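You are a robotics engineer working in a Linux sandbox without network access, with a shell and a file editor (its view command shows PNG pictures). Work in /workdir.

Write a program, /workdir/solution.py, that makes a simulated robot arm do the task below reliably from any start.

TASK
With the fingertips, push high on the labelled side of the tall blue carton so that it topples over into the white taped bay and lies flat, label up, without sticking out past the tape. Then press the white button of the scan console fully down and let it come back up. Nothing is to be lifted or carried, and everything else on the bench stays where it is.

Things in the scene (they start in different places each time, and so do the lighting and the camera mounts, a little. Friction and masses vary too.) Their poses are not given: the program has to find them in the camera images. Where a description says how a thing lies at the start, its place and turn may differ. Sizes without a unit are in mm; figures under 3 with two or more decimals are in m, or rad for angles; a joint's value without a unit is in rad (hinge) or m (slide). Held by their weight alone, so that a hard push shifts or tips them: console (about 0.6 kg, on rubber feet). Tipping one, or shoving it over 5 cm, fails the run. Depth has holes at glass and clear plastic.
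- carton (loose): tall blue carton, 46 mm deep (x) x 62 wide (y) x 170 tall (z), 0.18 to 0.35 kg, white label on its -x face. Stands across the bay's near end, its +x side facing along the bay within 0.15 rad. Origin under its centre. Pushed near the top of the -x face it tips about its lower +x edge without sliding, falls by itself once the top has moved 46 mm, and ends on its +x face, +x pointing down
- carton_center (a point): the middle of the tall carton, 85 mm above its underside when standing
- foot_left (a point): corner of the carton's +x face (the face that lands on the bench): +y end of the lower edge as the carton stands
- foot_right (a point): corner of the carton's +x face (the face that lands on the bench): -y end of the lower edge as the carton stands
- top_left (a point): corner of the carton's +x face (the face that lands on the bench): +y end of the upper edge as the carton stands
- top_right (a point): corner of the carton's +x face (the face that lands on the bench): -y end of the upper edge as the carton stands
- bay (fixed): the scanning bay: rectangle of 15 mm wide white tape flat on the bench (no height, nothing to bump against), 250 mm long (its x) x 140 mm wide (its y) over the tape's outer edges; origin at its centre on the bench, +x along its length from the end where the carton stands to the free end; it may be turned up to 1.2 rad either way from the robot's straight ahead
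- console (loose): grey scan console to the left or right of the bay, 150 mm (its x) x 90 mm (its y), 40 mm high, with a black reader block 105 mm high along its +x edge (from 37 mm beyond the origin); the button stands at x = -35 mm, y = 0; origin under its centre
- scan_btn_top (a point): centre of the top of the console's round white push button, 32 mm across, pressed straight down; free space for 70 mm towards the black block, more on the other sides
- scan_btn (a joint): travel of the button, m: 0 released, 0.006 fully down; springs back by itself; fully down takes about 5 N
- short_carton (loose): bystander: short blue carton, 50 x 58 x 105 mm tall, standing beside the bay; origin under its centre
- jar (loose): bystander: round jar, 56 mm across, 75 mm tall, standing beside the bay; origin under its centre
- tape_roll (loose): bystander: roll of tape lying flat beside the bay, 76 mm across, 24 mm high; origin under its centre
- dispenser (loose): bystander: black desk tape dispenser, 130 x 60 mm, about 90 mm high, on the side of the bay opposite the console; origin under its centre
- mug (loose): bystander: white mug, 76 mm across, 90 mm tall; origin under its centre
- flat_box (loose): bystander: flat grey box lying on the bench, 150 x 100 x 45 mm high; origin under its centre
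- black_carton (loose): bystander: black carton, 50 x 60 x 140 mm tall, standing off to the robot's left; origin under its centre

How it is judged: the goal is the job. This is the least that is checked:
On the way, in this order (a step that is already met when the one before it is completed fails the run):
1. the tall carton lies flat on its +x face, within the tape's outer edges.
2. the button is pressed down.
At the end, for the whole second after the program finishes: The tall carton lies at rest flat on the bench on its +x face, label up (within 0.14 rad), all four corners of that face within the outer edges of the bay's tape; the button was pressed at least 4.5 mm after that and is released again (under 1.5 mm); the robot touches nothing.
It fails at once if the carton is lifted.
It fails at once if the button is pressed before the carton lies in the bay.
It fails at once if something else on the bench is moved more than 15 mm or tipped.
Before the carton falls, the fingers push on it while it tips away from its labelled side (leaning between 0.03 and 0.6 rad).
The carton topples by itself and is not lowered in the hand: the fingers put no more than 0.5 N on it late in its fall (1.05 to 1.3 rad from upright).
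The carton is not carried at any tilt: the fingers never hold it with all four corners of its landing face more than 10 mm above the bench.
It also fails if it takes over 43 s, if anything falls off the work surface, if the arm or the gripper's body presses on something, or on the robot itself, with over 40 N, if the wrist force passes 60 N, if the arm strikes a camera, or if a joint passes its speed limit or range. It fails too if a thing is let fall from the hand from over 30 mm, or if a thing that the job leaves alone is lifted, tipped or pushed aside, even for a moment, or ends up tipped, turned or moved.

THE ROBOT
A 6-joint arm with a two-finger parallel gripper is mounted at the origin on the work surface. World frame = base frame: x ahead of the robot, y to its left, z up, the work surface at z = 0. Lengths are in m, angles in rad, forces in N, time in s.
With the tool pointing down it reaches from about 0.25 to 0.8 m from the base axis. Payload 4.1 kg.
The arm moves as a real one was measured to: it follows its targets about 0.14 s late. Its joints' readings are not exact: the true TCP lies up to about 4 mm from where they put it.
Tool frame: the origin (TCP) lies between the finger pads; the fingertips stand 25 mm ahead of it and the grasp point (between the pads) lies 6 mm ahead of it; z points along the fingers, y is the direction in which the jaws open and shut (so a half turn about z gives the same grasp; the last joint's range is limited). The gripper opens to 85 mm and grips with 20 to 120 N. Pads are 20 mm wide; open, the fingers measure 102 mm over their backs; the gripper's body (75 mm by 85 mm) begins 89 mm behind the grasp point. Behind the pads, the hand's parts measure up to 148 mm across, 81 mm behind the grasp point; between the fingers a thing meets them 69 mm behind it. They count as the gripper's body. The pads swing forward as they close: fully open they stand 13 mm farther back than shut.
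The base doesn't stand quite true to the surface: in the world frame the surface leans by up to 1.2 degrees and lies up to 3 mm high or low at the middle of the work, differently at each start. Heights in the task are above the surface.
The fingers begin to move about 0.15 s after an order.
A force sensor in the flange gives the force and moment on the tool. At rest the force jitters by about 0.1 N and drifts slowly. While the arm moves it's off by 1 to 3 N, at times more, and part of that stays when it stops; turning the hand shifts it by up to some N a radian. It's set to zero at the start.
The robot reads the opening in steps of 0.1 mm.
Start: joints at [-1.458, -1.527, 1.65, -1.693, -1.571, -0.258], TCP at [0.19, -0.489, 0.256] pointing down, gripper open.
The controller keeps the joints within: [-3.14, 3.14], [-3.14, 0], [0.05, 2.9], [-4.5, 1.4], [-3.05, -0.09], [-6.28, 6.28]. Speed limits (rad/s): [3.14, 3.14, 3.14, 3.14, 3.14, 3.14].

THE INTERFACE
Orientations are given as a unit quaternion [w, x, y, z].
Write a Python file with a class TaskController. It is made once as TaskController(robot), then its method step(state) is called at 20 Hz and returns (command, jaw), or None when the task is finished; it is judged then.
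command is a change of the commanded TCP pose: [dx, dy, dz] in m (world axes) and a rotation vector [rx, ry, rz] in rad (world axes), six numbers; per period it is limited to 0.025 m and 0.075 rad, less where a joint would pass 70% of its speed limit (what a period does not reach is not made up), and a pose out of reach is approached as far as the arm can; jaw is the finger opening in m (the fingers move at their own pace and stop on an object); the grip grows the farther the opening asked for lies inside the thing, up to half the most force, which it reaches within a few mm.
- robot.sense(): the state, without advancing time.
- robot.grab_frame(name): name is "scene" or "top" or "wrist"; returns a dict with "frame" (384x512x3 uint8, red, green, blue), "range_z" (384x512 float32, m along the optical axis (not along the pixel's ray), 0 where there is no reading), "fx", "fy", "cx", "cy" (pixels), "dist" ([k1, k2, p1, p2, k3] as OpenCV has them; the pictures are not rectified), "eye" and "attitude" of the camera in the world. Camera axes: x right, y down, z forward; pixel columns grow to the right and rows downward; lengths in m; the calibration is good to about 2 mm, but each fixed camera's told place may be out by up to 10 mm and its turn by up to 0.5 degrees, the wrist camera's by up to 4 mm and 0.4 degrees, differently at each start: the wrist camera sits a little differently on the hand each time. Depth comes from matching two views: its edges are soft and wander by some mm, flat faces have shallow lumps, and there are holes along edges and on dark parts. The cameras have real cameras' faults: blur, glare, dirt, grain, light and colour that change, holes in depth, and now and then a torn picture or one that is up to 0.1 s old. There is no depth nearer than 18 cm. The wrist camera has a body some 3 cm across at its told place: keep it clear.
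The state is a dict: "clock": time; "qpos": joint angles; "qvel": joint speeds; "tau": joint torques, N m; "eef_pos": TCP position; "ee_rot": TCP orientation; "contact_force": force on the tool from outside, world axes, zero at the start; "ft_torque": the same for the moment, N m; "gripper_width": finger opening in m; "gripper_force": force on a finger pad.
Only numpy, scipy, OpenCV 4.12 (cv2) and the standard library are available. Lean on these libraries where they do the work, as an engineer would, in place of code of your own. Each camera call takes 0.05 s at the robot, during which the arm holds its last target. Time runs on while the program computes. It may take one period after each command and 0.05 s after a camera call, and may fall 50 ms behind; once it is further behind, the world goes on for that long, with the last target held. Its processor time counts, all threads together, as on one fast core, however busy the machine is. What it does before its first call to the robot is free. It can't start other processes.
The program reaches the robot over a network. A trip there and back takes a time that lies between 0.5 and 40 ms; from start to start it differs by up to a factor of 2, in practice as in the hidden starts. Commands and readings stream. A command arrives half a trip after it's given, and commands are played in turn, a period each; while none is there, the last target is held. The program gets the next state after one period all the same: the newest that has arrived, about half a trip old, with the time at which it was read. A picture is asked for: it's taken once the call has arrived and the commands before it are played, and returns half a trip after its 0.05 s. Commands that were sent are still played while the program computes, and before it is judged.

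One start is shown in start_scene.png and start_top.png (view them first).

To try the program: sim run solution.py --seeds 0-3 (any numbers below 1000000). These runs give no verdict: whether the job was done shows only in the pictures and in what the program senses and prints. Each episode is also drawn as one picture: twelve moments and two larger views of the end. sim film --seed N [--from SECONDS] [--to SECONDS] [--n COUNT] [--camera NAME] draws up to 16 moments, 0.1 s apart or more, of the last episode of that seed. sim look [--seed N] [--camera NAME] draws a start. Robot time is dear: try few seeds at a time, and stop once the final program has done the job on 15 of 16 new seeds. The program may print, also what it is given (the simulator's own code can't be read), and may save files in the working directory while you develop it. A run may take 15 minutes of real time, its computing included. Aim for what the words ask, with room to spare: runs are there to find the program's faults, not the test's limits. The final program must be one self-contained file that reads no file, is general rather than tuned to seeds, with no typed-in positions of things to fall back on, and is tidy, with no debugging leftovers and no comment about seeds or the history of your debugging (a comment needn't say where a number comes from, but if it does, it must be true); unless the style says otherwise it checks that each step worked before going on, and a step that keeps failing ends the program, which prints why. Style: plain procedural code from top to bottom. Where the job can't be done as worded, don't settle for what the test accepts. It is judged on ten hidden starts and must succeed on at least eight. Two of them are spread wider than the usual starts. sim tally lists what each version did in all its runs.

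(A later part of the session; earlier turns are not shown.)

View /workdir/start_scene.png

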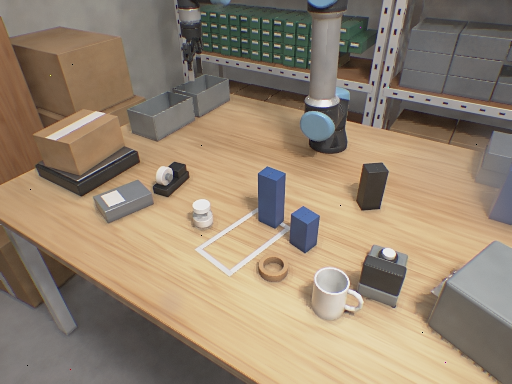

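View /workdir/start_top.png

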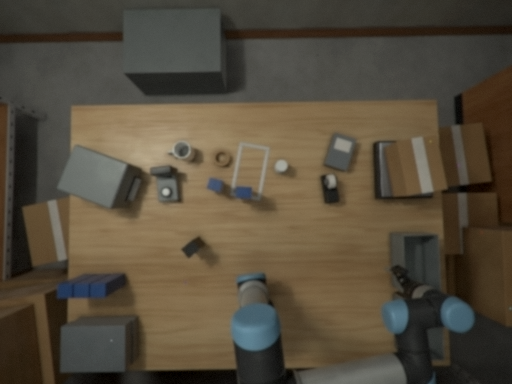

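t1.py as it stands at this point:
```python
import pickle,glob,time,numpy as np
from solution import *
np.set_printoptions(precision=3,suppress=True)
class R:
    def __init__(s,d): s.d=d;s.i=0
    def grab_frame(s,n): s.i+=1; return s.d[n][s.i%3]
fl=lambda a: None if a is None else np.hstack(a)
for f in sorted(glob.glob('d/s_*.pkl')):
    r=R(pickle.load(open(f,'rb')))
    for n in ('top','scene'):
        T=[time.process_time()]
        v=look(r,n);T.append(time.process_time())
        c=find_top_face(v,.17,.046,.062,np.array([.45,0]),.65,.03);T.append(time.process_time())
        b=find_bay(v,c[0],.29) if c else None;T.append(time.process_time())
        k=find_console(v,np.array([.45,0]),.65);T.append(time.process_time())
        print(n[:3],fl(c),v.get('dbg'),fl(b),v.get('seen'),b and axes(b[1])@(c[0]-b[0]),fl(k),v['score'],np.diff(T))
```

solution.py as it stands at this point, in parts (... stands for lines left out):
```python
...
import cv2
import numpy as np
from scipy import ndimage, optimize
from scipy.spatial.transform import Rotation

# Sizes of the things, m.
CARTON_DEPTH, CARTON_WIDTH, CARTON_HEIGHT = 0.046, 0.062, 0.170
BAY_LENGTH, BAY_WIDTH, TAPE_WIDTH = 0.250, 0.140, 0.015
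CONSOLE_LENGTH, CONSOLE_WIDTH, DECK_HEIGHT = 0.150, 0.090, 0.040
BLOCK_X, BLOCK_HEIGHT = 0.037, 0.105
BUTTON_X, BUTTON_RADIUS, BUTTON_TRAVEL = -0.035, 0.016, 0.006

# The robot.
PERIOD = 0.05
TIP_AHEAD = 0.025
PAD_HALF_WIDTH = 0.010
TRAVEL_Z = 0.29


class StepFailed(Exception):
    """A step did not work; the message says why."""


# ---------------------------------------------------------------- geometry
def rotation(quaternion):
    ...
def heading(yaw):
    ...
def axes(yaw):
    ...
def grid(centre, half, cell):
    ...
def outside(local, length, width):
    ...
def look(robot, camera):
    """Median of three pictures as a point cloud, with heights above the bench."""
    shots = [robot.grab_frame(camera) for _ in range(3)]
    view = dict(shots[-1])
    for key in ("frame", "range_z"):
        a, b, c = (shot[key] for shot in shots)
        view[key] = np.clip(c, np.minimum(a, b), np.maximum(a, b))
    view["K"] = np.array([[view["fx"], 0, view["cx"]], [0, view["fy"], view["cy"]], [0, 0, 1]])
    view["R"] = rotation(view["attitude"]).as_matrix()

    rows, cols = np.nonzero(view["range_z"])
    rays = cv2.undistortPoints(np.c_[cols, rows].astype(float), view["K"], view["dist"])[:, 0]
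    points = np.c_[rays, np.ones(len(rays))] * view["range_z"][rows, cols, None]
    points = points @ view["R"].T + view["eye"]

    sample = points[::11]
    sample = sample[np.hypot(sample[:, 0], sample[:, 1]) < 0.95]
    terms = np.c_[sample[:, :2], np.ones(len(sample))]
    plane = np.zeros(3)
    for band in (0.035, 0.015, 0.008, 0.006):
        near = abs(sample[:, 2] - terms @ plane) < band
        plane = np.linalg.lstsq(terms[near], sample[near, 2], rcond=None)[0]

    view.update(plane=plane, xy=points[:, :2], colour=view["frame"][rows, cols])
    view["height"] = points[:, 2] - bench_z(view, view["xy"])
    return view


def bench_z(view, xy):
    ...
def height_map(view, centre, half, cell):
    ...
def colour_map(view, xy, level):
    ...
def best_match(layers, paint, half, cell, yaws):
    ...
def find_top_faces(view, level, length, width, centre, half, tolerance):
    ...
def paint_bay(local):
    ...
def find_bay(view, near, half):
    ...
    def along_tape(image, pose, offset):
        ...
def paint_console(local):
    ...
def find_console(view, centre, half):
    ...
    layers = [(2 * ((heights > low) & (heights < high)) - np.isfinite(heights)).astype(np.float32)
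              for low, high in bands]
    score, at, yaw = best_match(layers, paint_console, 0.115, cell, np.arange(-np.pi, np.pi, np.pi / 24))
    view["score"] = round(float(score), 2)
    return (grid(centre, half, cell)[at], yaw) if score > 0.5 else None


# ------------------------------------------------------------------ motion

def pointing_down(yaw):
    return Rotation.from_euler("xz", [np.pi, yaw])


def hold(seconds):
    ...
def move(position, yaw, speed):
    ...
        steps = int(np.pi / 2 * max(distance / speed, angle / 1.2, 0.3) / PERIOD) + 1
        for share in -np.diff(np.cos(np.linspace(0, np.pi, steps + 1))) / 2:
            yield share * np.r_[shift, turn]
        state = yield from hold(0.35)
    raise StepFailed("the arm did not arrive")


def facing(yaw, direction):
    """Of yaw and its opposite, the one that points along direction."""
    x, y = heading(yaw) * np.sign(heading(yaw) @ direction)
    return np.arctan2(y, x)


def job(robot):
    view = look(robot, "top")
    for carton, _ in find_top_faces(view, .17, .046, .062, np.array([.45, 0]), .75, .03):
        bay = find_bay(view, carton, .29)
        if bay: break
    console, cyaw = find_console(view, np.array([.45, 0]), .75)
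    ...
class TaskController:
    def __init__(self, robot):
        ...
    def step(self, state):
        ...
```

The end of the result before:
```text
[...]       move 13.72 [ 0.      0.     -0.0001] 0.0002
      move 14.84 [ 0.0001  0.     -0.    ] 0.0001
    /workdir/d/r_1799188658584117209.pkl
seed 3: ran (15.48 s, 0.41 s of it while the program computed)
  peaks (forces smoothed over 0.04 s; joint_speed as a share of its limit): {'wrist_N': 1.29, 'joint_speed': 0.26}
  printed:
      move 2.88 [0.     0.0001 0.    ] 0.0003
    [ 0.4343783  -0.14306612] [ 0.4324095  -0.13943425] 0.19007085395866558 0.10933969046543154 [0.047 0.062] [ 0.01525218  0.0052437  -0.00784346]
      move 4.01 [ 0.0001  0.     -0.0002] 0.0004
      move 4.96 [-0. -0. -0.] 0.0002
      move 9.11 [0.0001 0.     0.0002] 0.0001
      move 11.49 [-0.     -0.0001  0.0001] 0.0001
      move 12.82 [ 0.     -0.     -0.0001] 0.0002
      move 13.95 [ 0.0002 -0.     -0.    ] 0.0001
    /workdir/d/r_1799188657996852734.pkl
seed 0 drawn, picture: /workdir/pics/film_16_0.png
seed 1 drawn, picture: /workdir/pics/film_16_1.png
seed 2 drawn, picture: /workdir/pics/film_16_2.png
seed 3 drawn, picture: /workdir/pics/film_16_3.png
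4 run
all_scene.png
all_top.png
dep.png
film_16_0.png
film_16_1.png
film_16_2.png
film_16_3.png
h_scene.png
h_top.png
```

```bash
cd /workdir; cat > v3.py <<'E'
import pickle,glob,cv2,numpy as np
rows=[]
for f in sorted(glob.glob('d/r_*.pkl')):
    fr,log=pickle.load(open(f,'rb'))
    rows.append(np.hstack([g['frame'][:,:,::-1] for n,g in fr[::3] if n=='wrist'][:4]))
cv2.imwrite('pics/w.png',np.vstack(rows))
E
python3 v3.py
```

View /workdir/pics/film_16_0.png

View /workdir/pics/w.png

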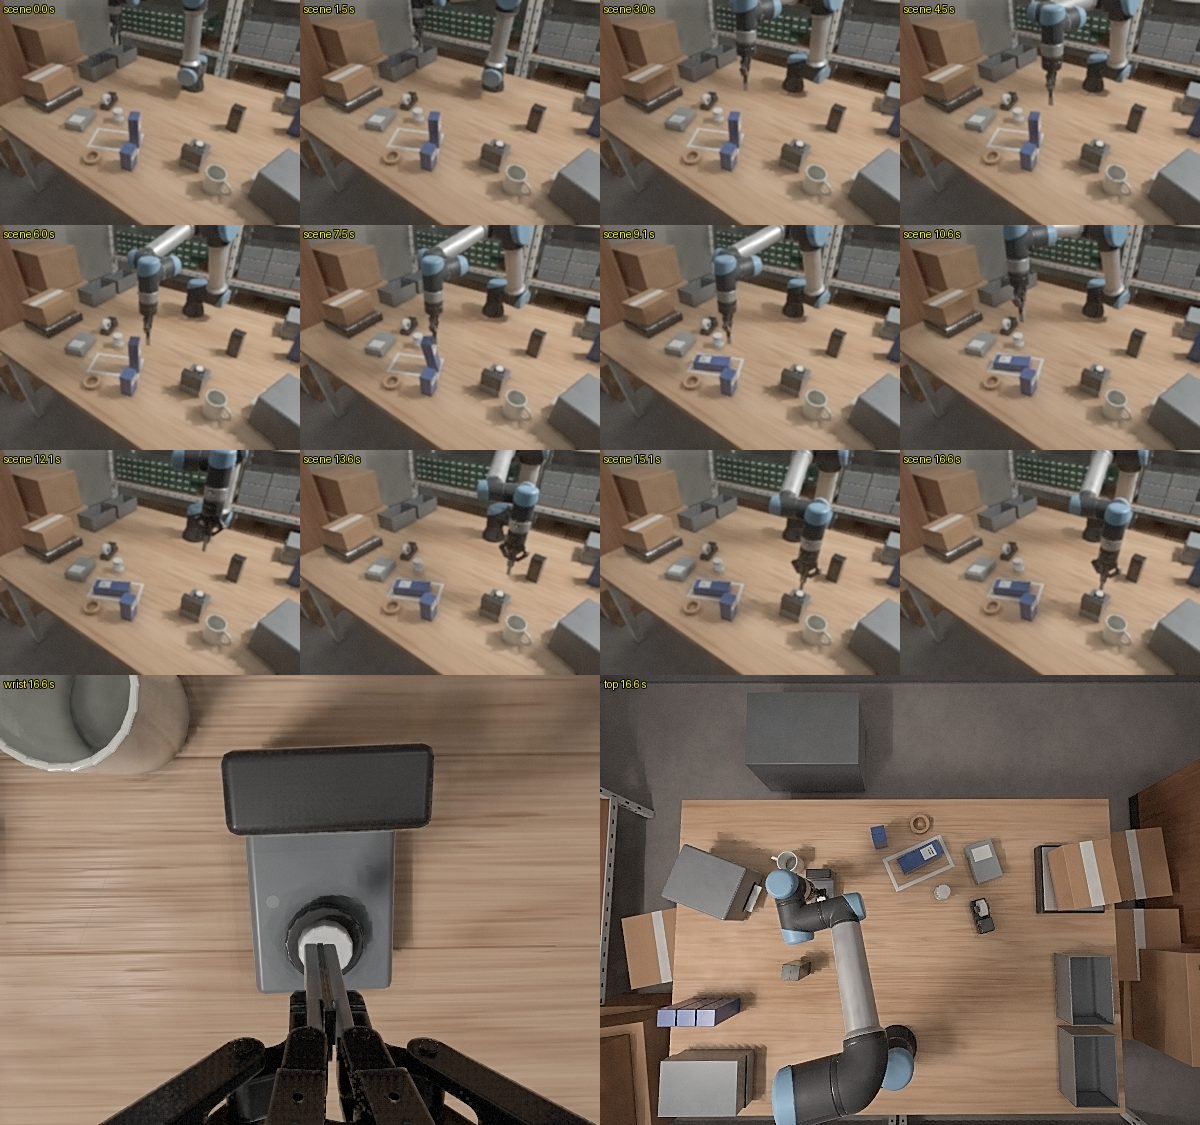

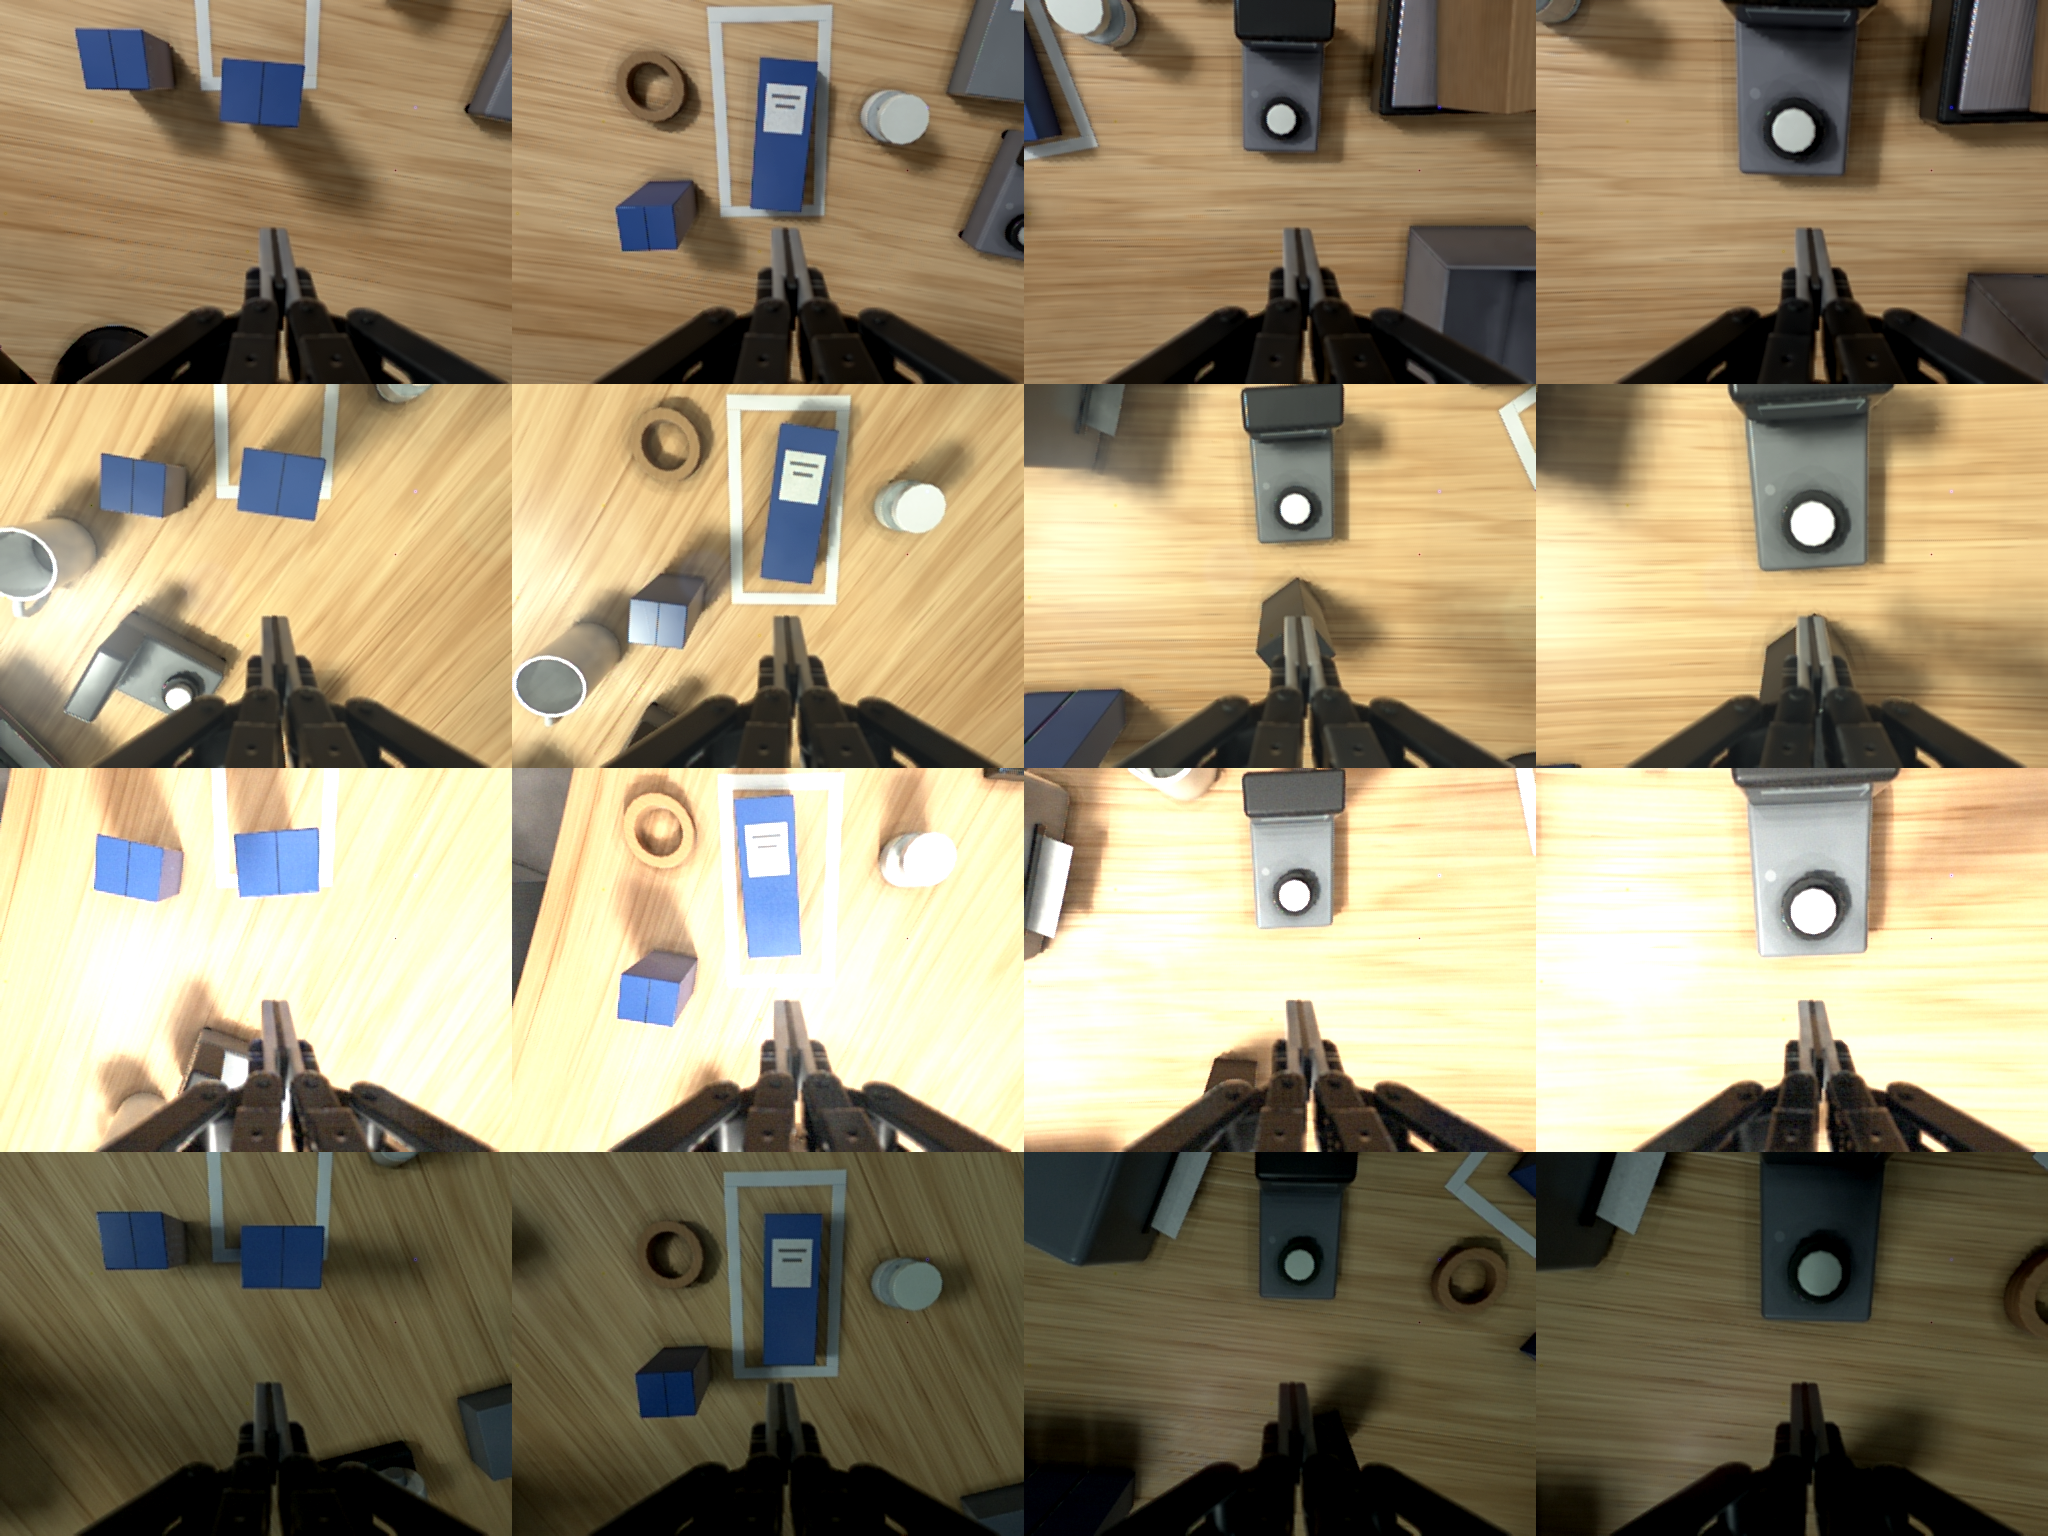

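```bash
cd /workdir; cat > t2.py <<'E'
import pickle,glob,time,numpy as np
from solution import *
np.set_printoptions(precision=4,suppress=True,linewidth=170)
class R:
    def __init__(s,d): s.d=iter(d)
    def grab_frame(s,n):
        m,f=next(s.d); assert m==n; return f
ims=[]
for f in sorted(glob.glob('d/r_*.pkl')):
    fr,log=pickle.load(open(f,'rb')); r=R(fr)
    V=[look(r,n) for n,_ in fr[::3]]
    print('==',f)
    c,y=find_top_faces(V[1],.17,.046,.062,V[1]['eye'][:2],.1,.03)[0]
    y=facing(y,np.array([1,0])); pred=c+heading(y)*.108+V[1]['plane'][:2]*(.17-.046)
    print('pred',pred,round(y,3))
    for v in V[2:5]:
        L=find_top_faces(v,.046,.17,.062,pred,.2,.03); b=find_bay(v,pred,.2)
        if L and b:
            cs=np.array([[1,1],[1,-1],[-1,1],[-1,-1]])*[.085,.031]@axes(L[0][1])+L[0][0]
            m=-outside((cs-b[0])@axes(b[1]).T,.25,.14)
        else: m=None
        print(L and (L[0][0],round(facing(L[0][1],heading(y)),3)),v.get('dbg'),b and (b[0],round(facing(b[1],heading(y)),3)),v['seen'],m)
    for v in V[5:7]:
        xy=grid(v['eye'][:2]-[.02,0],.06,.001); col,_=colour_map(v,xy,.06)
        g=col.mean(2); rr=np.linalg.norm(grid(0,.025,.001),axis=-1);a=rr<.015;b=(rr>.017)&(rr<.022)
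        s=cv2.filter2D(g,-1,a/a.sum()-b/b.sum());p=xy[np.unravel_index(s.argmax(),s.shape)]
        d=np.linalg.norm(v['xy']-p,axis=1)
        print(p,round(bench_z(v,p),4),np.array([np.median(v['height'][(d>k)&(d<k+.003)]) for k in np.arange(0,.039,.003)]), find_console(v,p,.15), v['score'])
    idx=[i for i,(s,o) in enumerate(log) if o and abs(np.linalg.norm(o[0])-.002)<1e-9]
    print(np.array([log[i][0]['contact_force'][:2]@heading(y) for i in range(idx[0],idx[-1]+8)]).round(1))
E
python3 t2.py
```

```text
== d/r_1799188657996852734.pkl
pred [ 0.5417 -0.127 ] 0.109
(array([ 0.5446, -0.1286]), np.float64(0.113)) [0.174 0.064] (array([ 0.5576, -0.1134]), np.float64(0.208)) 0.98 [0.0532 0.0188 0.0275 0.0216]
[] None (array([ 0.563 , -0.1102]), np.float64(0.196)) 0.63 None
[] None None 0.5 None
[ 0.4871 -0.433 ] -0.0016 [0.0623 0.0625 0.0625 0.0624 0.0616 0.0557 0.0525 0.0505 0.0418 0.0402 0.0402 0.0402 0.0401] (array([ 0.5151, -0.44  ]), np.float64(-3.552713678800501e-15)) 0.89
[ 0.4881 -0.434 ] -0.0017 [0.0626 0.0626 0.0624 0.0625 0.062  0.0549 0.0524 0.0517 0.0411 0.0403 0.0403 0.0403 0.0403] (array([ 0.5161, -0.434 ]), np.float64(-3.552713678800501e-15)) 0.67
[-1.4 -1.5 -1.6 -1.6 -1.5 -2.  -1.2 -1.1 -1.2 -1.4 -1.4 -1.5 -1.  -1.2 -1.6 -1.5 -1.2 -1.9 -2.2 -2.7 -1.7 -2.4 -2.4 -1.9 -1.8 -2.1 -1.6 -2.  -1.6 -1.  -1.4 -1.7 -1.7
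 -1.3 -1.6 -1.6 -1.  -1.5 -1.7 -1.3 -1.5 -1.2 -1.2 -0.9 -1.2 -1.1 -1.2 -1.5]
== d/r_1799188658584117209.pkl
pred [ 0.5247 -0.0209] -1.098
(array([ 0.5249, -0.0236]), np.float64(-1.099)) [0.175 0.064] (array([ 0.5319, -0.015 ]), np.float64(-0.974)) 1.0 [0.0392 0.0393 0.018  0.0336]
[] None None 0.54 None
[] None None 0.43 None
[0.4261 0.35  ] 0.0051 [0.0626 0.0627 0.0629 0.0628 0.0619 0.055  0.0526 0.0506 0.0415 0.0405 0.0405 0.0404 0.0403] (array([0.4611, 0.35  ]), np.float64(-3.552713678800501e-15)) 0.87
[0.4261 0.35  ] 0.0052 [0.0626 0.0627 0.0627 0.0627 0.0624 0.0552 0.0525 0.0518 0.041  0.0405 0.0405 0.0404 0.0404] (array([0.4541, 0.35  ]), np.float64(-3.552713678800501e-15)) 0.66
[ 0.3  0.3 -0.1 -0.3 -0.5 -0.4 -0.4 -0.1 -0.4 -0.2  0.5 -0.1 -0.6 -0.  -0.5  0.3  0.2 -1.1 -0.8 -1.2 -0.9 -0.5 -0.4 -0.6 -0.4 -0.9 -0.5 -0.4 -0.6 -0.5  0.2 -0.6 -0.7
  0.1 -0.  -0.1  0.  -0.1  0.4  0.1 -0.8 -0.2  0.1  0.2  0.2  0.2 -0.3 -0.3]
== d/r_1799188660398734443.pkl
pred [ 0.7068 -0.0899] -1.082
(array([ 0.7052, -0.0921]), np.float64(-1.086)) [0.174 0.064] (array([ 0.6906, -0.0881]), np.float64(-1.144)) 0.87 [0.0458 0.0323 0.0287 0.0224]
[] None (array([ 0.6811, -0.0901]), np.float64(-1.169)) 0.62 None
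[] None None 0.19 None
[0.5431 0.273 ] 0.0087 [0.0626 0.0628 0.0627 0.0626 0.0619 0.0549 0.0523 0.0499 0.0415 0.0403 0.0404 0.0403 0.0402] (array([0.5781, 0.273 ]), np.float64(-3.552713678800501e-15)) 0.89
[0.5431 0.273 ] 0.0088 [0.0628 0.0629 0.0628 0.0628 0.0624 0.0547 0.0525 0.0517 0.041  0.0404 0.0404 0.0404 0.0404] (array([0.5711, 0.273 ]), np.float64(-3.552713678800501e-15)) 0.66
[-0.5 -0.8 -0.7 -0.9 -1.  -0.4 -1.1 -0.5 -0.7 -0.4 -1.  -1.  -0.7 -0.8 -0.6 -0.6 -0.9 -2.7 -1.1 -1.  -1.3 -1.  -1.  -1.7 -1.3 -1.2 -1.1 -1.1 -0.3 -1.1 -1.3 -1.1 -1.4
 -0.9 -0.8 -1.1 -1.1 -1.1 -0.7 -0.8 -1.  -0.6 -1.1 -0.8 -0.5 -0.7 -0.7 -0.8]
== d/r_1799188660423775851.pkl
pred [0.5901 0.0921] 1.051
(array([0.5915, 0.0927]), np.float64(1.065)) [0.175 0.063] (array([0.5905, 0.1031]), np.float64(1.089)) 1.0 [0.0467 0.0313 0.032  0.0305]
[] None (array([0.5941, 0.1044]), np.float64(1.078)) 0.88 None
[] None None 0.23 None
[0.4893 0.4034] 0.0031 [0.0627 0.0625 0.0625 0.0624 0.0617 0.055  0.0524 0.0505 0.0418 0.0405 0.0404 0.0403 0.0402] (array([0.5173, 0.4034]), np.float64(0.130899693899571)) 0.88
[0.4903 0.4044] 0.0031 [0.0625 0.0626 0.0627 0.0626 0.0621 0.0548 0.0525 0.0518 0.041  0.0405 0.0404 0.0404 0.0404] (array([0.5253, 0.4044]), np.float64(0.130899693899571)) 0.54
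[4.7 4.7 4.5 4.7 4.4 4.  4.7 4.5 4.2 5.1 4.7 4.4 3.3 4.5 4.7 4.8 4.4 1.9 3.8 3.9 3.7 4.3 3.7 3.7 3.4 3.3 3.8 4.3 4.1 3.8 4.4 3.8 4.  3.6 4.  4.6 4.3 4.6 4.6 4.7 4.3 4.5
 5.1 4.6 4.6 4.3 4.5 4.6]
```

```bash
cd /workdir; python3 - <<'E'
import re
s=open('solution.py').read()
s=s[:s.index('# ------------------------------------------------------------------ motion')]
s=re.sub(r'\n *view\["(dbg|seen|score)"\] = .*','',s)
s=s.replace('''TRAVEL_Z = 0.29
''','''WORK_CENTRE, WORK_HALF = np.array([0.45, 0.0]), 0.75  # the square of bench that is searched
VIEW_Z, VIEW_REACH = 0.29, (0.28, 0.72)  # TCP height and reach for travelling and looking
VIEW_SIDESTEPS = (0.0, 0.06, -0.06)  # a failed look is repeated from aside, past glare or dirt

# The push and the press.
PUSH_HEIGHT, PUSH_GAP, PUSH_STROKE, PUSH_SPEED = 0.150, 0.022, 0.058, 0.035
PRESS_GAP, PRESS_SPEED, PRESS_FORCE = 0.012, 0.004, 9.0
''')
s=s.replace('''def grid(''','''def facing(yaw, direction):
    """Of yaw and its opposite, the one that points along direction."""
    x, y = heading(yaw) * np.copysign(1, heading(yaw) @ direction)
    return np.arctan2(y, x)


def grid(''')
s+='''def find_button(view, near):
    """Centre and height of the white disc that stands proud of the console's deck, or None."""
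    cell = 0.001
    raised = (np.linalg.norm(view["xy"] - near, axis=1) < 0.04) & (view["height"] > DECK_HEIGHT + 0.005)
    if raised.sum() < 100:
        return None
    xy = grid(near, 0.06, cell)
    colour, _ = colour_map(view, xy, np.percentile(view["height"][raised], 80))
    radius = np.linalg.norm(grid(0, 1.5 * BUTTON_RADIUS, cell), axis=-1) / BUTTON_RADIUS
    disc, ring = radius < 0.95, (radius > 1.05) & (radius < 1.4)
    contrast = cv2.filter2D(np.log(colour.min(axis=2) + 5), -1, disc / disc.sum() - ring / ring.sum())
    contrast[np.linalg.norm(xy - near, axis=-1) > 0.04] = 0
    centre = xy[np.unravel_index(contrast.argmax(), contrast.shape)]
    heights = view["height"][np.linalg.norm(view["xy"] - centre, axis=1) < 0.75 * BUTTON_RADIUS]
    if contrast.max() < 0.15 or len(heights) < 30:
        return None
    low, height, high = np.percentile(heights, [10, 50, 90])
    return (centre, height) if height > DECK_HEIGHT + BUTTON_TRAVEL and high - low < 0.004 else None


def label_is_up(view, centre, yaw):
    """Whether the far half of the lying carton has a patch much paler than its blue."""
    xy = grid(centre, 0.1, 0.002)
    red = colour_map(view, xy, CARTON_DEPTH)[0][..., 0]
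    local = (xy - centre) @ axes(yaw).T
    face = outside(local, CARTON_HEIGHT, CARTON_WIDTH) < -0.006
    return np.percentile(red[face & (local[..., 0] > 0)], 70) > 1.3 * np.percentile(red[face], 20)


# ------------------------------------------------------------------ motion
# These and the steps below are generators: each yields a command and is sent the next state.

def hold(seconds):
    for _ in range(round(seconds / PERIOD)):
        state = yield np.zeros(6)
    return state


def move(xy, z, yaw, speed):
    """Move the TCP along a straight line, tool down, and check that it arrived."""
    state = yield from hold(PERIOD)
    goal = Rotation.from_euler("xz", [np.pi, yaw])
    for _ in range(4):
        shift = np.r_[xy, z] - state["eef_pos"]
        turn = (goal * rotation(state["ee_rot"]).inv()).as_rotvec()
        distance, angle = np.linalg.norm(shift), np.linalg.norm(turn)
        if distance < 0.0015 and angle < 0.01:
            return state
        steps = int(np.pi / 2 * max(distance / speed, angle / 1.2, 0.3) / PERIOD) + 1
        for share in -np.diff(np.cos(np.linspace(0, np.pi, steps + 1))) / 2:
            yield share * np.r_[shift, turn]
        state = yield from hold(0.35)
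    raise StepFailed(f"the arm did not reach {np.r_[xy, z].round(3)}")


def look_from(robot, xy, yaw, back, aside):
    """Take a wrist view with the TCP high up, set back and aside from xy."""
    stand = xy + np.array([-back, aside]) @ axes(yaw)
    reach = np.linalg.norm(stand)
    yield from move(stand * np.clip(reach, *VIEW_REACH) / reach, VIEW_Z, yaw, 0.4)
    return look(robot, "wrist")


def advance(direction, distance, speed, limit):
    """Go straight on from rest until the distance is done or the resistance passes limit.

    Returns the travel and the resistance at each period.
    """
    rest = []
    for _ in range(4):
        state = yield np.zeros(6)
        rest.append(state["contact_force"])
    start, tare = state["eef_pos"], np.mean(rest, axis=0)
    travel, force = [], []
    for _ in range(round(distance / speed / PERIOD)):
        state = yield np.r_[direction * speed * PERIOD, 0, 0, 0]
        travel.append((state["eef_pos"] - start) @ direction)
        force.append((tare - state["contact_force"]) @ direction)
        if min(force[-2:]) > limit:
            break
    return np.array(travel), np.array(force)


# ------------------------------------------------------------------- steps

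def survey_bay(robot):
    """From the fixed cameras: the tall carton's place, and the bay's place and direction."""
    for camera in ("top", "scene") * 2:
        view = look(robot, camera)
        tops = find_top_faces(view, CARTON_HEIGHT, CARTON_DEPTH, CARTON_WIDTH, WORK_CENTRE, WORK_HALF, 0.035)
        for carton, _ in tops:
            found = find_bay(view, carton, 0.29)
            if found:
                bay, yaw = found[0], facing(found[1], found[0] - carton)
                along, across = axes(yaw) @ (bay - carton)
                if abs(along - BAY_LENGTH / 2) < 0.07 and abs(across) < BAY_WIDTH / 2:
                    return carton, bay, yaw
    raise StepFailed("no tall carton was found standing at the end of a taped bay")


def survey_console(robot):
    """From the fixed cameras: the button's place, and the hand's yaw that best clears the block."""
    for camera in ("top", "scene") * 2:
        found = find_console(look(robot, camera), WORK_CENTRE, WORK_HALF)
        if found:
            console, yaw = found
            return console + BUTTON_X * heading(yaw), facing(yaw, console)
    raise StepFailed("the console was not found")


def measure_standing(robot, near, bay_yaw):
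    """Centre of the standing carton's top, its yaw and the bench's z under it, or None."""
    for aside in VIEW_SIDESTEPS:
        view = yield from look_from(robot, near, bay_yaw, 0.08, aside)
        tops = find_top_faces(view, CARTON_HEIGHT, CARTON_DEPTH, CARTON_WIDTH, near, 0.11, 0.014)
        for centre, yaw in tops:
            yaw = facing(yaw, heading(bay_yaw))
            if np.cos(yaw - bay_yaw) > np.cos(0.4):
                return centre, yaw, bench_z(view, centre)
    return None


def push_carton(centre, yaw, floor):
    """Push square on the labelled face until the carton is past its balance, and let it fall."""
    start = centre - (CARTON_DEPTH / 2 + PAD_HALF_WIDTH + PUSH_GAP) * heading(yaw)
    z = floor + PUSH_HEIGHT + TIP_AHEAD
    yield from move(start, z + 0.05, yaw, 0.25)
    yield from move(start, z, yaw, 0.15)
    blocked = 8.0
    _, force = yield from advance(np.r_[heading(yaw), 0], PUSH_GAP + PUSH_STROKE, PUSH_SPEED, blocked)
    if force[-1] > blocked:
        yield from move(start, z, yaw, 2 * PUSH_SPEED)
    state = yield from hold(0.7)
    yield from move(state["eef_pos"][:2], z + 0.05, yaw, 0.25)


def measure_lying(robot, bay, bay_yaw):
    """How far within the tape's outer edges the carton lies flat, label up; None if it does not lie so."""
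    for aside in VIEW_SIDESTEPS:
        view = yield from look_from(robot, bay, bay_yaw, 0.045, aside)
        for centre, yaw in find_top_faces(view, CARTON_DEPTH, CARTON_HEIGHT, CARTON_WIDTH, bay, 0.2, 0.02):
            yaw = facing(yaw, heading(bay_yaw))
            if not label_is_up(view, centre, yaw):
                continue
            # The tape in this same view is the better reference, unless glare has washed it out.
            tape = find_bay(view, bay, 0.18)
            if tape and np.linalg.norm(tape[0] - bay) < 0.015:
                bay, bay_yaw = tape
            corners = np.array([[1, 1], [1, -1], [-1, 1], [-1, -1]]) * [CARTON_HEIGHT / 2, CARTON_WIDTH / 2]
            corners = corners @ axes(yaw) + centre
            return -outside((corners - bay) @ axes(bay_yaw).T, BAY_LENGTH, BAY_WIDTH).max()
    return None


def topple_carton(robot, carton, bay, bay_yaw):
    for attempt in range(2):
        standing = yield from measure_standing(robot, carton, bay_yaw)
        if standing is None:
            raise StepFailed("the carton neither stands nor lies label up at the bay" if attempt
                             else "the wrist camera did not find the standing carton")
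        if attempt == 0:
            bay = bay + standing[0] - carton  # takes out the fixed camera's offset
        yield from push_carton(*standing)
        margin = yield from measure_lying(robot, bay, bay_yaw)
        if margin is None:
            continue
        if margin < 0:
            raise StepFailed(f"the carton sticks out {-1000 * margin:.0f} mm past the tape")
        print(f"The carton lies label up, {1000 * margin:.0f} mm within the tape's outer edges.")
        return
    raise StepFailed("the carton does not lie label up in the bay after two pushes")


def measure_button(robot, near, yaw):
    """The button's centre, its height and the bench's z under it."""
    for aside in VIEW_SIDESTEPS:
        view = yield from look_from(robot, near, yaw, 0.05, aside)
        found = find_button(view, near)
        if found:
            return *found, bench_z(view, found[0])
    raise StepFailed("the wrist camera did not find the button")


def press_button(robot, button, yaw):
    button, height, floor = yield from measure_button(robot, button, yaw)
    for _ in range(2):
        z = floor + height + TIP_AHEAD
        yield from move(button, z + 0.12, yaw, 0.25)
        yield from move(button, z + PRESS_GAP, yaw, 0.18)
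        travel, force = yield from advance(np.array([0, 0, -1.0]), 2 * PRESS_GAP + BUTTON_TRAVEL,
                                           PRESS_SPEED, PRESS_FORCE)
        yield from hold(0.3)
        yield from move(button, z + 0.12, yaw, 0.15)

        button, height_now, floor = yield from measure_button(robot, button, yaw)
        if height - height_now > 0.0015:
            raise StepFailed("the button did not come back up")
        stroke = travel[-1] - travel[force < 1.0].max(initial=0)
        if force[-1] > PRESS_FORCE:
            print(stroke, force[-1], height, height_now, travel[-1])
            return
    raise StepFailed("the button did not go fully down in two presses")


def job(robot):
    yield
    try:
        carton, bay, bay_yaw = survey_bay(robot)
        button, button_yaw = survey_console(robot)
        yield from topple_carton(robot, carton, bay, bay_yaw)
        yield from press_button(robot, button, button_yaw)
    except StepFailed as failure:
        print(f"Stopped: {failure}.")


class TaskController:
    def __init__(self, robot):
        self.job = job(robot)
        next(self.job)

    def step(self, state):
        try:
            return self.job.send(state), 0.0  # the fingers stay shut throughout
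        except StopIteration:
            return None
'''
open('solution.py','w').write(s)
E
cat > t1.py <<'E'
import pickle,glob,numpy as np
from solution import *
np.set_printoptions(precision=3,suppress=True,linewidth=170)
class R:
    def __init__(s,d,n): s.d=d;s.i=0;s.n=n
    def grab_frame(s,n): s.i+=1; return s.d[s.n][s.i%3]
for f in sorted(glob.glob('d/s_*.pkl')):
    o=[]
    for n in ('top','scene'):
        r=R(pickle.load(open(f,'rb')),n)
        try: o.append(np.hstack(survey_bay(r)+survey_console(r)))
        except StepFailed as e: o.append(e)
    print(*o)
E
python3 t1.py; mkdir -p d/old; mv d/r_* d/old; cat solution.py rec.txt > dev.py; sim run dev.py --seeds 4-6
cat > t3.py <<'E'
import pickle,glob,numpy as np
for f in sorted(glob.glob('d/r_*.pkl')):
    fr,log=pickle.load(open(f,'rb'))
    idx=[i for i,(s,o) in enumerate(log) if o and abs(o[0][2]+.0002)<1e-10]
    s0=log[idx[0]][0]
    print(f,' '.join('%.1f:%.1f'%(1000*(s0['eef_pos']-s['eef_pos'])[2],(s['contact_force']-s0['contact_force'])[2]) for s,_ in log[idx[0]:idx[-1]+16]))
E
python3 t3.py
```

```text
[ 0.664  0.006  0.696 -0.086 -1.159  0.548  0.28  -0.   ] [ 0.648 -0.001  0.682 -0.087 -1.159  0.534  0.273 -0.   ]
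[ 0.534  0.014  0.586  0.121  1.074  0.485  0.427 -0.   ] [ 0.542 -0.003  0.594  0.104  1.082  0.485  0.401  0.131]
[ 0.488  0.074  0.546 -0.012 -0.963  0.436  0.357 -0.   ] [ 0.472  0.075  0.531 -0.01  -0.981  0.415  0.352  0.131]
[ 0.434 -0.143  0.562 -0.117  0.189  0.485 -0.446  0.131] [ 0.434 -0.136  0.566 -0.11   0.201  0.492 -0.422 -0.131]
[ 0.488  0.203  0.544  0.114 -1.003  0.401 -0.238 -0.   ] [ 0.487  0.199  0.544  0.109 -1.002  0.408 -0.226 -0.131]
[ 0.498  0.09   0.609  0.033 -0.514  0.478 -0.343 -0.   ] [ 0.501  0.084  0.612  0.028 -0.517  0.492 -0.331 -0.131]
[ 0.601 -0.115  0.686 -0.06   0.67   0.569 -0.39   0.131] [ 0.585 -0.121  0.669 -0.06   0.668  0.555 -0.376  0.131]
[ 0.563  0.012  0.656 -0.059 -0.666  0.513  0.243 -0.131] [ 0.554  0.016  0.646 -0.055 -0.666  0.506  0.257 -0.131]
[ 0.598 -0.093  0.683 -0.124 -0.296  0.569  0.238 -0.   ] [ 0.607 -0.095  0.695 -0.122 -0.292  0.583  0.231 -0.   ]
[ 0.496 -0.072  0.566 -0.012  0.683  0.485  0.292 -0.131] [ 0.503 -0.07   0.573 -0.009  0.691  0.485  0.287 -0.   ]
[ 0.555  0.077  0.603 -0.04  -1.129  0.506 -0.385 -0.   ] [ 0.561  0.071  0.612 -0.045 -1.143  0.513 -0.385 -0.   ]
[ 0.529  0.063  0.6   -0.009 -0.845  0.457 -0.341  0.131] [ 0.524  0.072  0.602 -0.005 -0.844  0.464 -0.327  0.131]
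seed 4: ran (24.97 s, 0.42 s of it while the program computed)
  peaks (forces smoothed over 0.04 s; joint_speed as a share of its limit): {'wrist_N': 24.19, 'joint_speed': 0.55}
  printed:
    The carton lies label up, 19 mm within the tape's outer edges.
    0.006367225665658102 13.83470007381015 0.06269896200805618 0.06258188255253491 0.014293383896814768
    /workdir/d/r_1799215247741644753.pkl
seed 5: ran (25.17 s, 0.42 s of it while the program computed)
  peaks (forces smoothed over 0.04 s; joint_speed as a share of its limit): {'wrist_N': 19.11, 'joint_speed': 0.35}
  printed:
    The carton lies label up, 13 mm within the tape's outer edges.
    0.00645990885059583 11.748792353484921 0.06262796578502369 0.0625038397794806 0.016393792997302953
    /workdir/d/r_1799215246019947667.pkl
seed 6: ran (25.72 s, 0.47 s of it while the program computed)
  peaks (forces smoothed over 0.04 s; joint_speed as a share of its limit): {'wrist_N': 18.79, 'joint_speed': 0.27}
  printed:
    The carton lies label up, 26 mm within the tape's outer edges.
    0.006446816846993053 10.939989087107282 0.0624790071035726 0.062394915500735365 0.021568802230753206
    /workdir/d/r_1799215248380314014.pkl
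seed 4 drawn, picture: /workdir/pics/film_19_4.png
seed 5 drawn, picture: /workdir/pics/film_19_5.png
seed 6 drawn, picture: /workdir/pics/film_19_6.png
3 run
d/r_1799215246019947667.pkl 0.0:0.0 0.0:0.1 0.0:0.2 0.1:0.2 0.2:0.1 0.4:0.3 0.6:-0.1 0.7:0.1 0.9:0.4 1.1:0.3 1.3:0.4 1.5:0.6 1.7:0.7 1.9:0.3 2.1:0.4 2.3:0.9 2.5:0.4 2.7:0.2 2.9:0.6 3.1:0.0 3.3:0.4 3.5:0.2 3.7:0.4 3.9:0.1 4.1:0.0 4.3:-0.1 4.5:0.1 4.7:-0.2 4.9:-0.1 5.1:-0.4 5.3:-0.6 5.5:-0.4 5.7:-0.6 5.9:-0.1 6.1:-0.5 6.3:-0.0 6.5:-0.0 6.7:-0.1 6.9:-0.0 7.1:-0.1 7.3:0.2 7.5:0.2 7.7:-0.2 7.9:0.2 8.1:0.0 8.3:0.0 8.5:0.1 8.7:0.2 8.9:0.1 9.1:0.2 9.3:0.2 9.5:0.2 9.7:0.1 9.9:0.4 10.1:1.5 10.3:1.7 10.5:1.8 10.6:1.8 10.8:2.3 11.0:2.1 11.2:2.1 11.4:2.4 11.6:2.4 11.8:2.7 12.0:2.4 12.2:2.6 12.4:2.9 12.6:3.0 12.8:3.3 13.0:3.1 13.2:3.3 13.3:3.7 13.5:3.8 13.7:3.8 13.9:3.7 14.1:3.8 14.3:3.6 14.5:4.2 14.7:4.1 14.9:4.4 15.1:4.4 15.3:4.5 15.5:4.8 15.7:4.4 15.9:4.7 16.1:4.7 16.2:7.3 16.3:9.5 16.4:11.9 16.4:13.6 16.5:16.0 16.5:17.0 16.6:17.3 16.6:17.6 16.6:17.7 16.6:17.2 16.6:17.5 16.5:17.0 16.4:13.3 16.1:4.7 15.2:4.2 13.5:2.9 10.9:1.5
d/r_1799215247741644753.pkl 0.0:0.0 -0.0:-0.1 0.0:-0.2 0.1:0.1 0.2:-0.1 0.4:-0.3 0.6:-0.1 0.7:-0.3 0.9:-0.2 1.1:-0.0 1.3:-0.0 1.5:0.1 1.7:-0.4 1.9:0.1 2.1:-0.2 2.3:-0.2 2.5:-0.1 2.7:-0.1 2.9:-0.2 3.1:-0.2 3.3:-0.4 3.5:0.0 3.7:-0.3 3.9:-0.2 4.1:-0.2 4.3:-0.1 4.5:0.0 4.7:-0.3 4.9:-0.1 5.1:-0.3 5.3:-0.2 5.5:-0.4 5.7:-0.4 5.9:-0.4 6.1:-0.5 6.3:-0.2 6.5:-0.3 6.7:-0.3 6.9:-0.3 7.1:-0.5 7.3:-0.2 7.5:-0.3 7.7:-0.1 7.9:0.6 8.1:1.4 8.3:1.1 8.5:1.5 8.7:1.4 8.9:1.8 9.0:1.4 9.3:1.8 9.4:1.9 9.6:2.0 9.8:2.0 10.0:2.3 10.2:2.2 10.4:2.5 10.6:2.6 10.8:2.8 11.0:2.8 11.2:3.2 11.4:3.2 11.6:3.3 11.8:3.3 12.0:3.5 12.2:3.8 12.4:3.7 12.6:3.5 12.8:3.9 13.0:4.0 13.2:4.1 13.4:4.3 13.6:4.3 13.7:4.6 13.9:4.4 14.1:7.1 14.2:10.8 14.3:13.6 14.4:16.6 14.4:19.2 14.5:20.8 14.5:21.5 14.5:21.5 14.5:21.5 14.5:21.9 14.5:21.8 14.5:21.2 14.4:16.0 14.0:4.1 13.0:3.2 11.1:2.2 8.4:0.3
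d/r_1799215248380314014.pkl 0.0:0.0 0.0:0.1 0.0:-0.0 0.1:-0.1 0.2:0.2 0.4:-0.0 0.5:-0.3 0.7:-0.4 0.9:-0.3 1.1:-0.3 1.3:0.0 1.5:-0.2 1.7:-0.4 1.9:0.2 2.1:0.0 2.3:0.2 2.5:-0.3 2.7:-0.3 2.9:-0.1 3.1:-0.2 3.3:-0.3 3.5:0.0 3.7:-0.1 3.9:-0.5 4.1:-0.2 4.3:-0.0 4.5:-0.6 4.7:-0.3 4.9:0.1 5.1:-0.1 5.3:-0.2 5.5:-0.3 5.7:-0.2 5.9:-0.0 6.1:-0.3 6.3:-0.3 6.5:-0.2 6.7:-0.5 6.9:-0.1 7.1:-0.5 7.3:-0.4 7.5:-0.3 7.7:-0.4 7.9:-0.6 8.1:-0.6 8.3:-0.4 8.5:-0.1 8.7:-0.3 8.9:-0.6 9.1:-0.0 9.3:-0.2 9.5:-0.3 9.7:-0.1 9.9:-0.6 10.1:-0.2 10.3:-0.2 10.5:-0.3 10.7:-0.2 10.9:0.1 11.1:-0.0 11.3:-0.0 11.5:-0.2 11.7:-0.1 11.9:0.0 12.1:-0.1 12.3:-0.1 12.5:-0.4 12.7:0.1 12.9:-0.4 13.1:0.1 13.3:-0.1 13.5:-0.3 13.7:-0.1 13.9:0.2 14.1:-0.1 14.3:-0.4 14.5:-0.3 14.7:-0.1 14.9:-0.2 15.1:0.4 15.3:1.3 15.5:1.3 15.6:1.8 15.8:1.5 16.0:1.9 16.2:2.3 16.4:1.9 16.6:2.1 16.8:2.2 17.0:2.4 17.2:2.7 17.4:3.1 17.6:2.6 17.8:2.8 18.0:3.0 18.2:3.3 18.3:3.2 18.5:3.1 18.7:3.3 18.9:3.4 19.1:3.9 19.3:3.8 19.5:4.0 19.7:3.8 19.9:4.2 20.1:4.0 20.3:4.2 20.5:4.2 20.7:4.6 20.9:4.9 21.1:4.7 21.3:4.6 21.4:6.7 21.5:9.1 21.6:11.0 21.6:12.9 21.7:14.9 21.7:15.9 21.7:16.3 21.7:16.3 21.7:16.5 21.7:16.2 21.7:16.6 21.7:16.1 21.6:12.5 21.3:4.5 20.5:4.0 18.8:2.5 16.3:1.6
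```

```bash
cd /workdir; python3 - <<'E'
s=open('solution.py').read()
a=s.index('        stroke = travel[-1]'); b=s.index('    raise StepFailed("the button did not go fully')
s=s[:a]+'''        # Fully down feels like a spring that builds up over the button's travel, then a hard stop.
        free, sprung = np.interp(travel[-1] - 0.0015 - np.array([BUTTON_TRAVEL, 0]),
                                 np.maximum.accumulate(travel), ndimage.median_filter(force, 9))
        if force[-1] > PRESS_FORCE and sprung - free > BUTTON_FORCE / 2:
            print(f"The button went to its stop ({sprung - free:.1f} N of spring, then {force[-1]:.0f} N)"
                  " and is up again.")
            return
'''+s[b:]
s=s.replace("0.012, 0.004, 9.0","0.012, 0.003, 9.0")
s=s.replace("-0.035, 0.016, 0.006\n","-0.035, 0.016, 0.006\nBUTTON_FORCE = 5.0  # N, fully down\n")
s=s.replace("    blocked = 8.0\n","").replace("PUSH_SPEED, blocked)","PUSH_SPEED, PUSH_BLOCKED)").replace("> blocked:","> PUSH_BLOCKED:")
s=s.replace("0.058, 0.035\n","0.058, 0.035\nPUSH_BLOCKED = 8.0  # N, far more than tipping the carton takes\n")
s=s.replace(', colour=view["frame"][rows, cols])',')')
open('solution.py','w').write(s)
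E
sim run solution.py --seeds 100-107
```

```text
seed 100: ran (27.26 s, 0.42 s of it while the program computed)
  peaks (forces smoothed over 0.04 s; joint_speed as a share of its limit): {'wrist_N': 20.06, 'joint_speed': 0.31}
  printed:
    The carton lies label up, 17 mm within the tape's outer edges.
    The button went to its stop (3.8 N of spring, then 12 N) and is up again.
seed 101: ran (27.1 s, 0.42 s of it while the program computed)
  peaks (forces smoothed over 0.04 s; joint_speed as a share of its limit): {'wrist_N': 17.52, 'joint_speed': 0.38}
  printed:
    The carton lies label up, 27 mm within the tape's outer edges.
    The button went to its stop (4.2 N of spring, then 11 N) and is up again.
seed 102: ran (28.67 s, 0.37 s of it while the program computed)
  peaks (forces smoothed over 0.04 s; joint_speed as a share of its limit): {'wrist_N': 18.48, 'joint_speed': 0.41}
  printed:
    The carton lies label up, 37 mm within the tape's outer edges.
    The button went to its stop (4.0 N of spring, then 12 N) and is up again.
seed 103: ran (26.93 s, 0.4 s of it while the program computed)
  peaks (forces smoothed over 0.04 s; joint_speed as a share of its limit): {'wrist_N': 15.72, 'joint_speed': 0.21}
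  printed:
    The carton lies label up, 30 mm within the tape's outer edges.
    The button went to its stop (3.7 N of spring, then 11 N) and is up again.
seed 104: ran (27.4 s, 0.36 s of it while the program computed)
  peaks (forces smoothed over 0.04 s; joint_speed as a share of its limit): {'wrist_N': 15.72, 'joint_speed': 0.48}
  printed:
    The carton lies label up, 27 mm within the tape's outer edges.
    The button went to its stop (4.1 N of spring, then 10 N) and is up again.
seed 105: ran (26.0 s, 0.37 s of it while the program computed)
  peaks (forces smoothed over 0.04 s; joint_speed as a share of its limit): {'wrist_N': 19.71, 'joint_speed': 0.3}
  printed:
    The carton lies label up, 30 mm within the tape's outer edges.
    The button went to its stop (3.7 N of spring, then 13 N) and is up again.
seed 106: ran (28.32 s, 0.42 s of it while the program computed)
  peaks (forces smoothed over 0.04 s; joint_speed as a share of its limit): {'wrist_N': 15.86, 'joint_speed': 0.3}
  printed:
    The carton lies label up, 15 mm within the tape's outer edges.
    The button went to its stop (4.2 N of spring, then 11 N) and is up again.
seed 107: ran (25.82 s, 0.38 s of it while the program computed)
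  peaks (forces smoothed over 0.04 s; joint_speed as a share of its limit): {'wrist_N': 16.31, 'joint_speed': 0.22}
  printed:
    The carton lies label up, 21 mm within the tape's outer edges.
    The button went to its stop (4.5 N of spring, then 11 N) and is up again.
seed 100 drawn, picture: /workdir/pics/film_27_100.png
seed 101 drawn, picture: /workdir/pics/film_27_101.png
seed 102 drawn, picture: /workdir/pics/film_27_102.png
seed 103 drawn, picture: /workdir/pics/film_27_103.png
seed 104 drawn, picture: /workdir/pics/film_27_104.png
seed 105 drawn, picture: /workdir/pics/film_27_105.png
seed 106 drawn, picture: /workdir/pics/film_27_106.png
seed 107 drawn, picture: /workdir/pics/film_27_107.png
8 run
```

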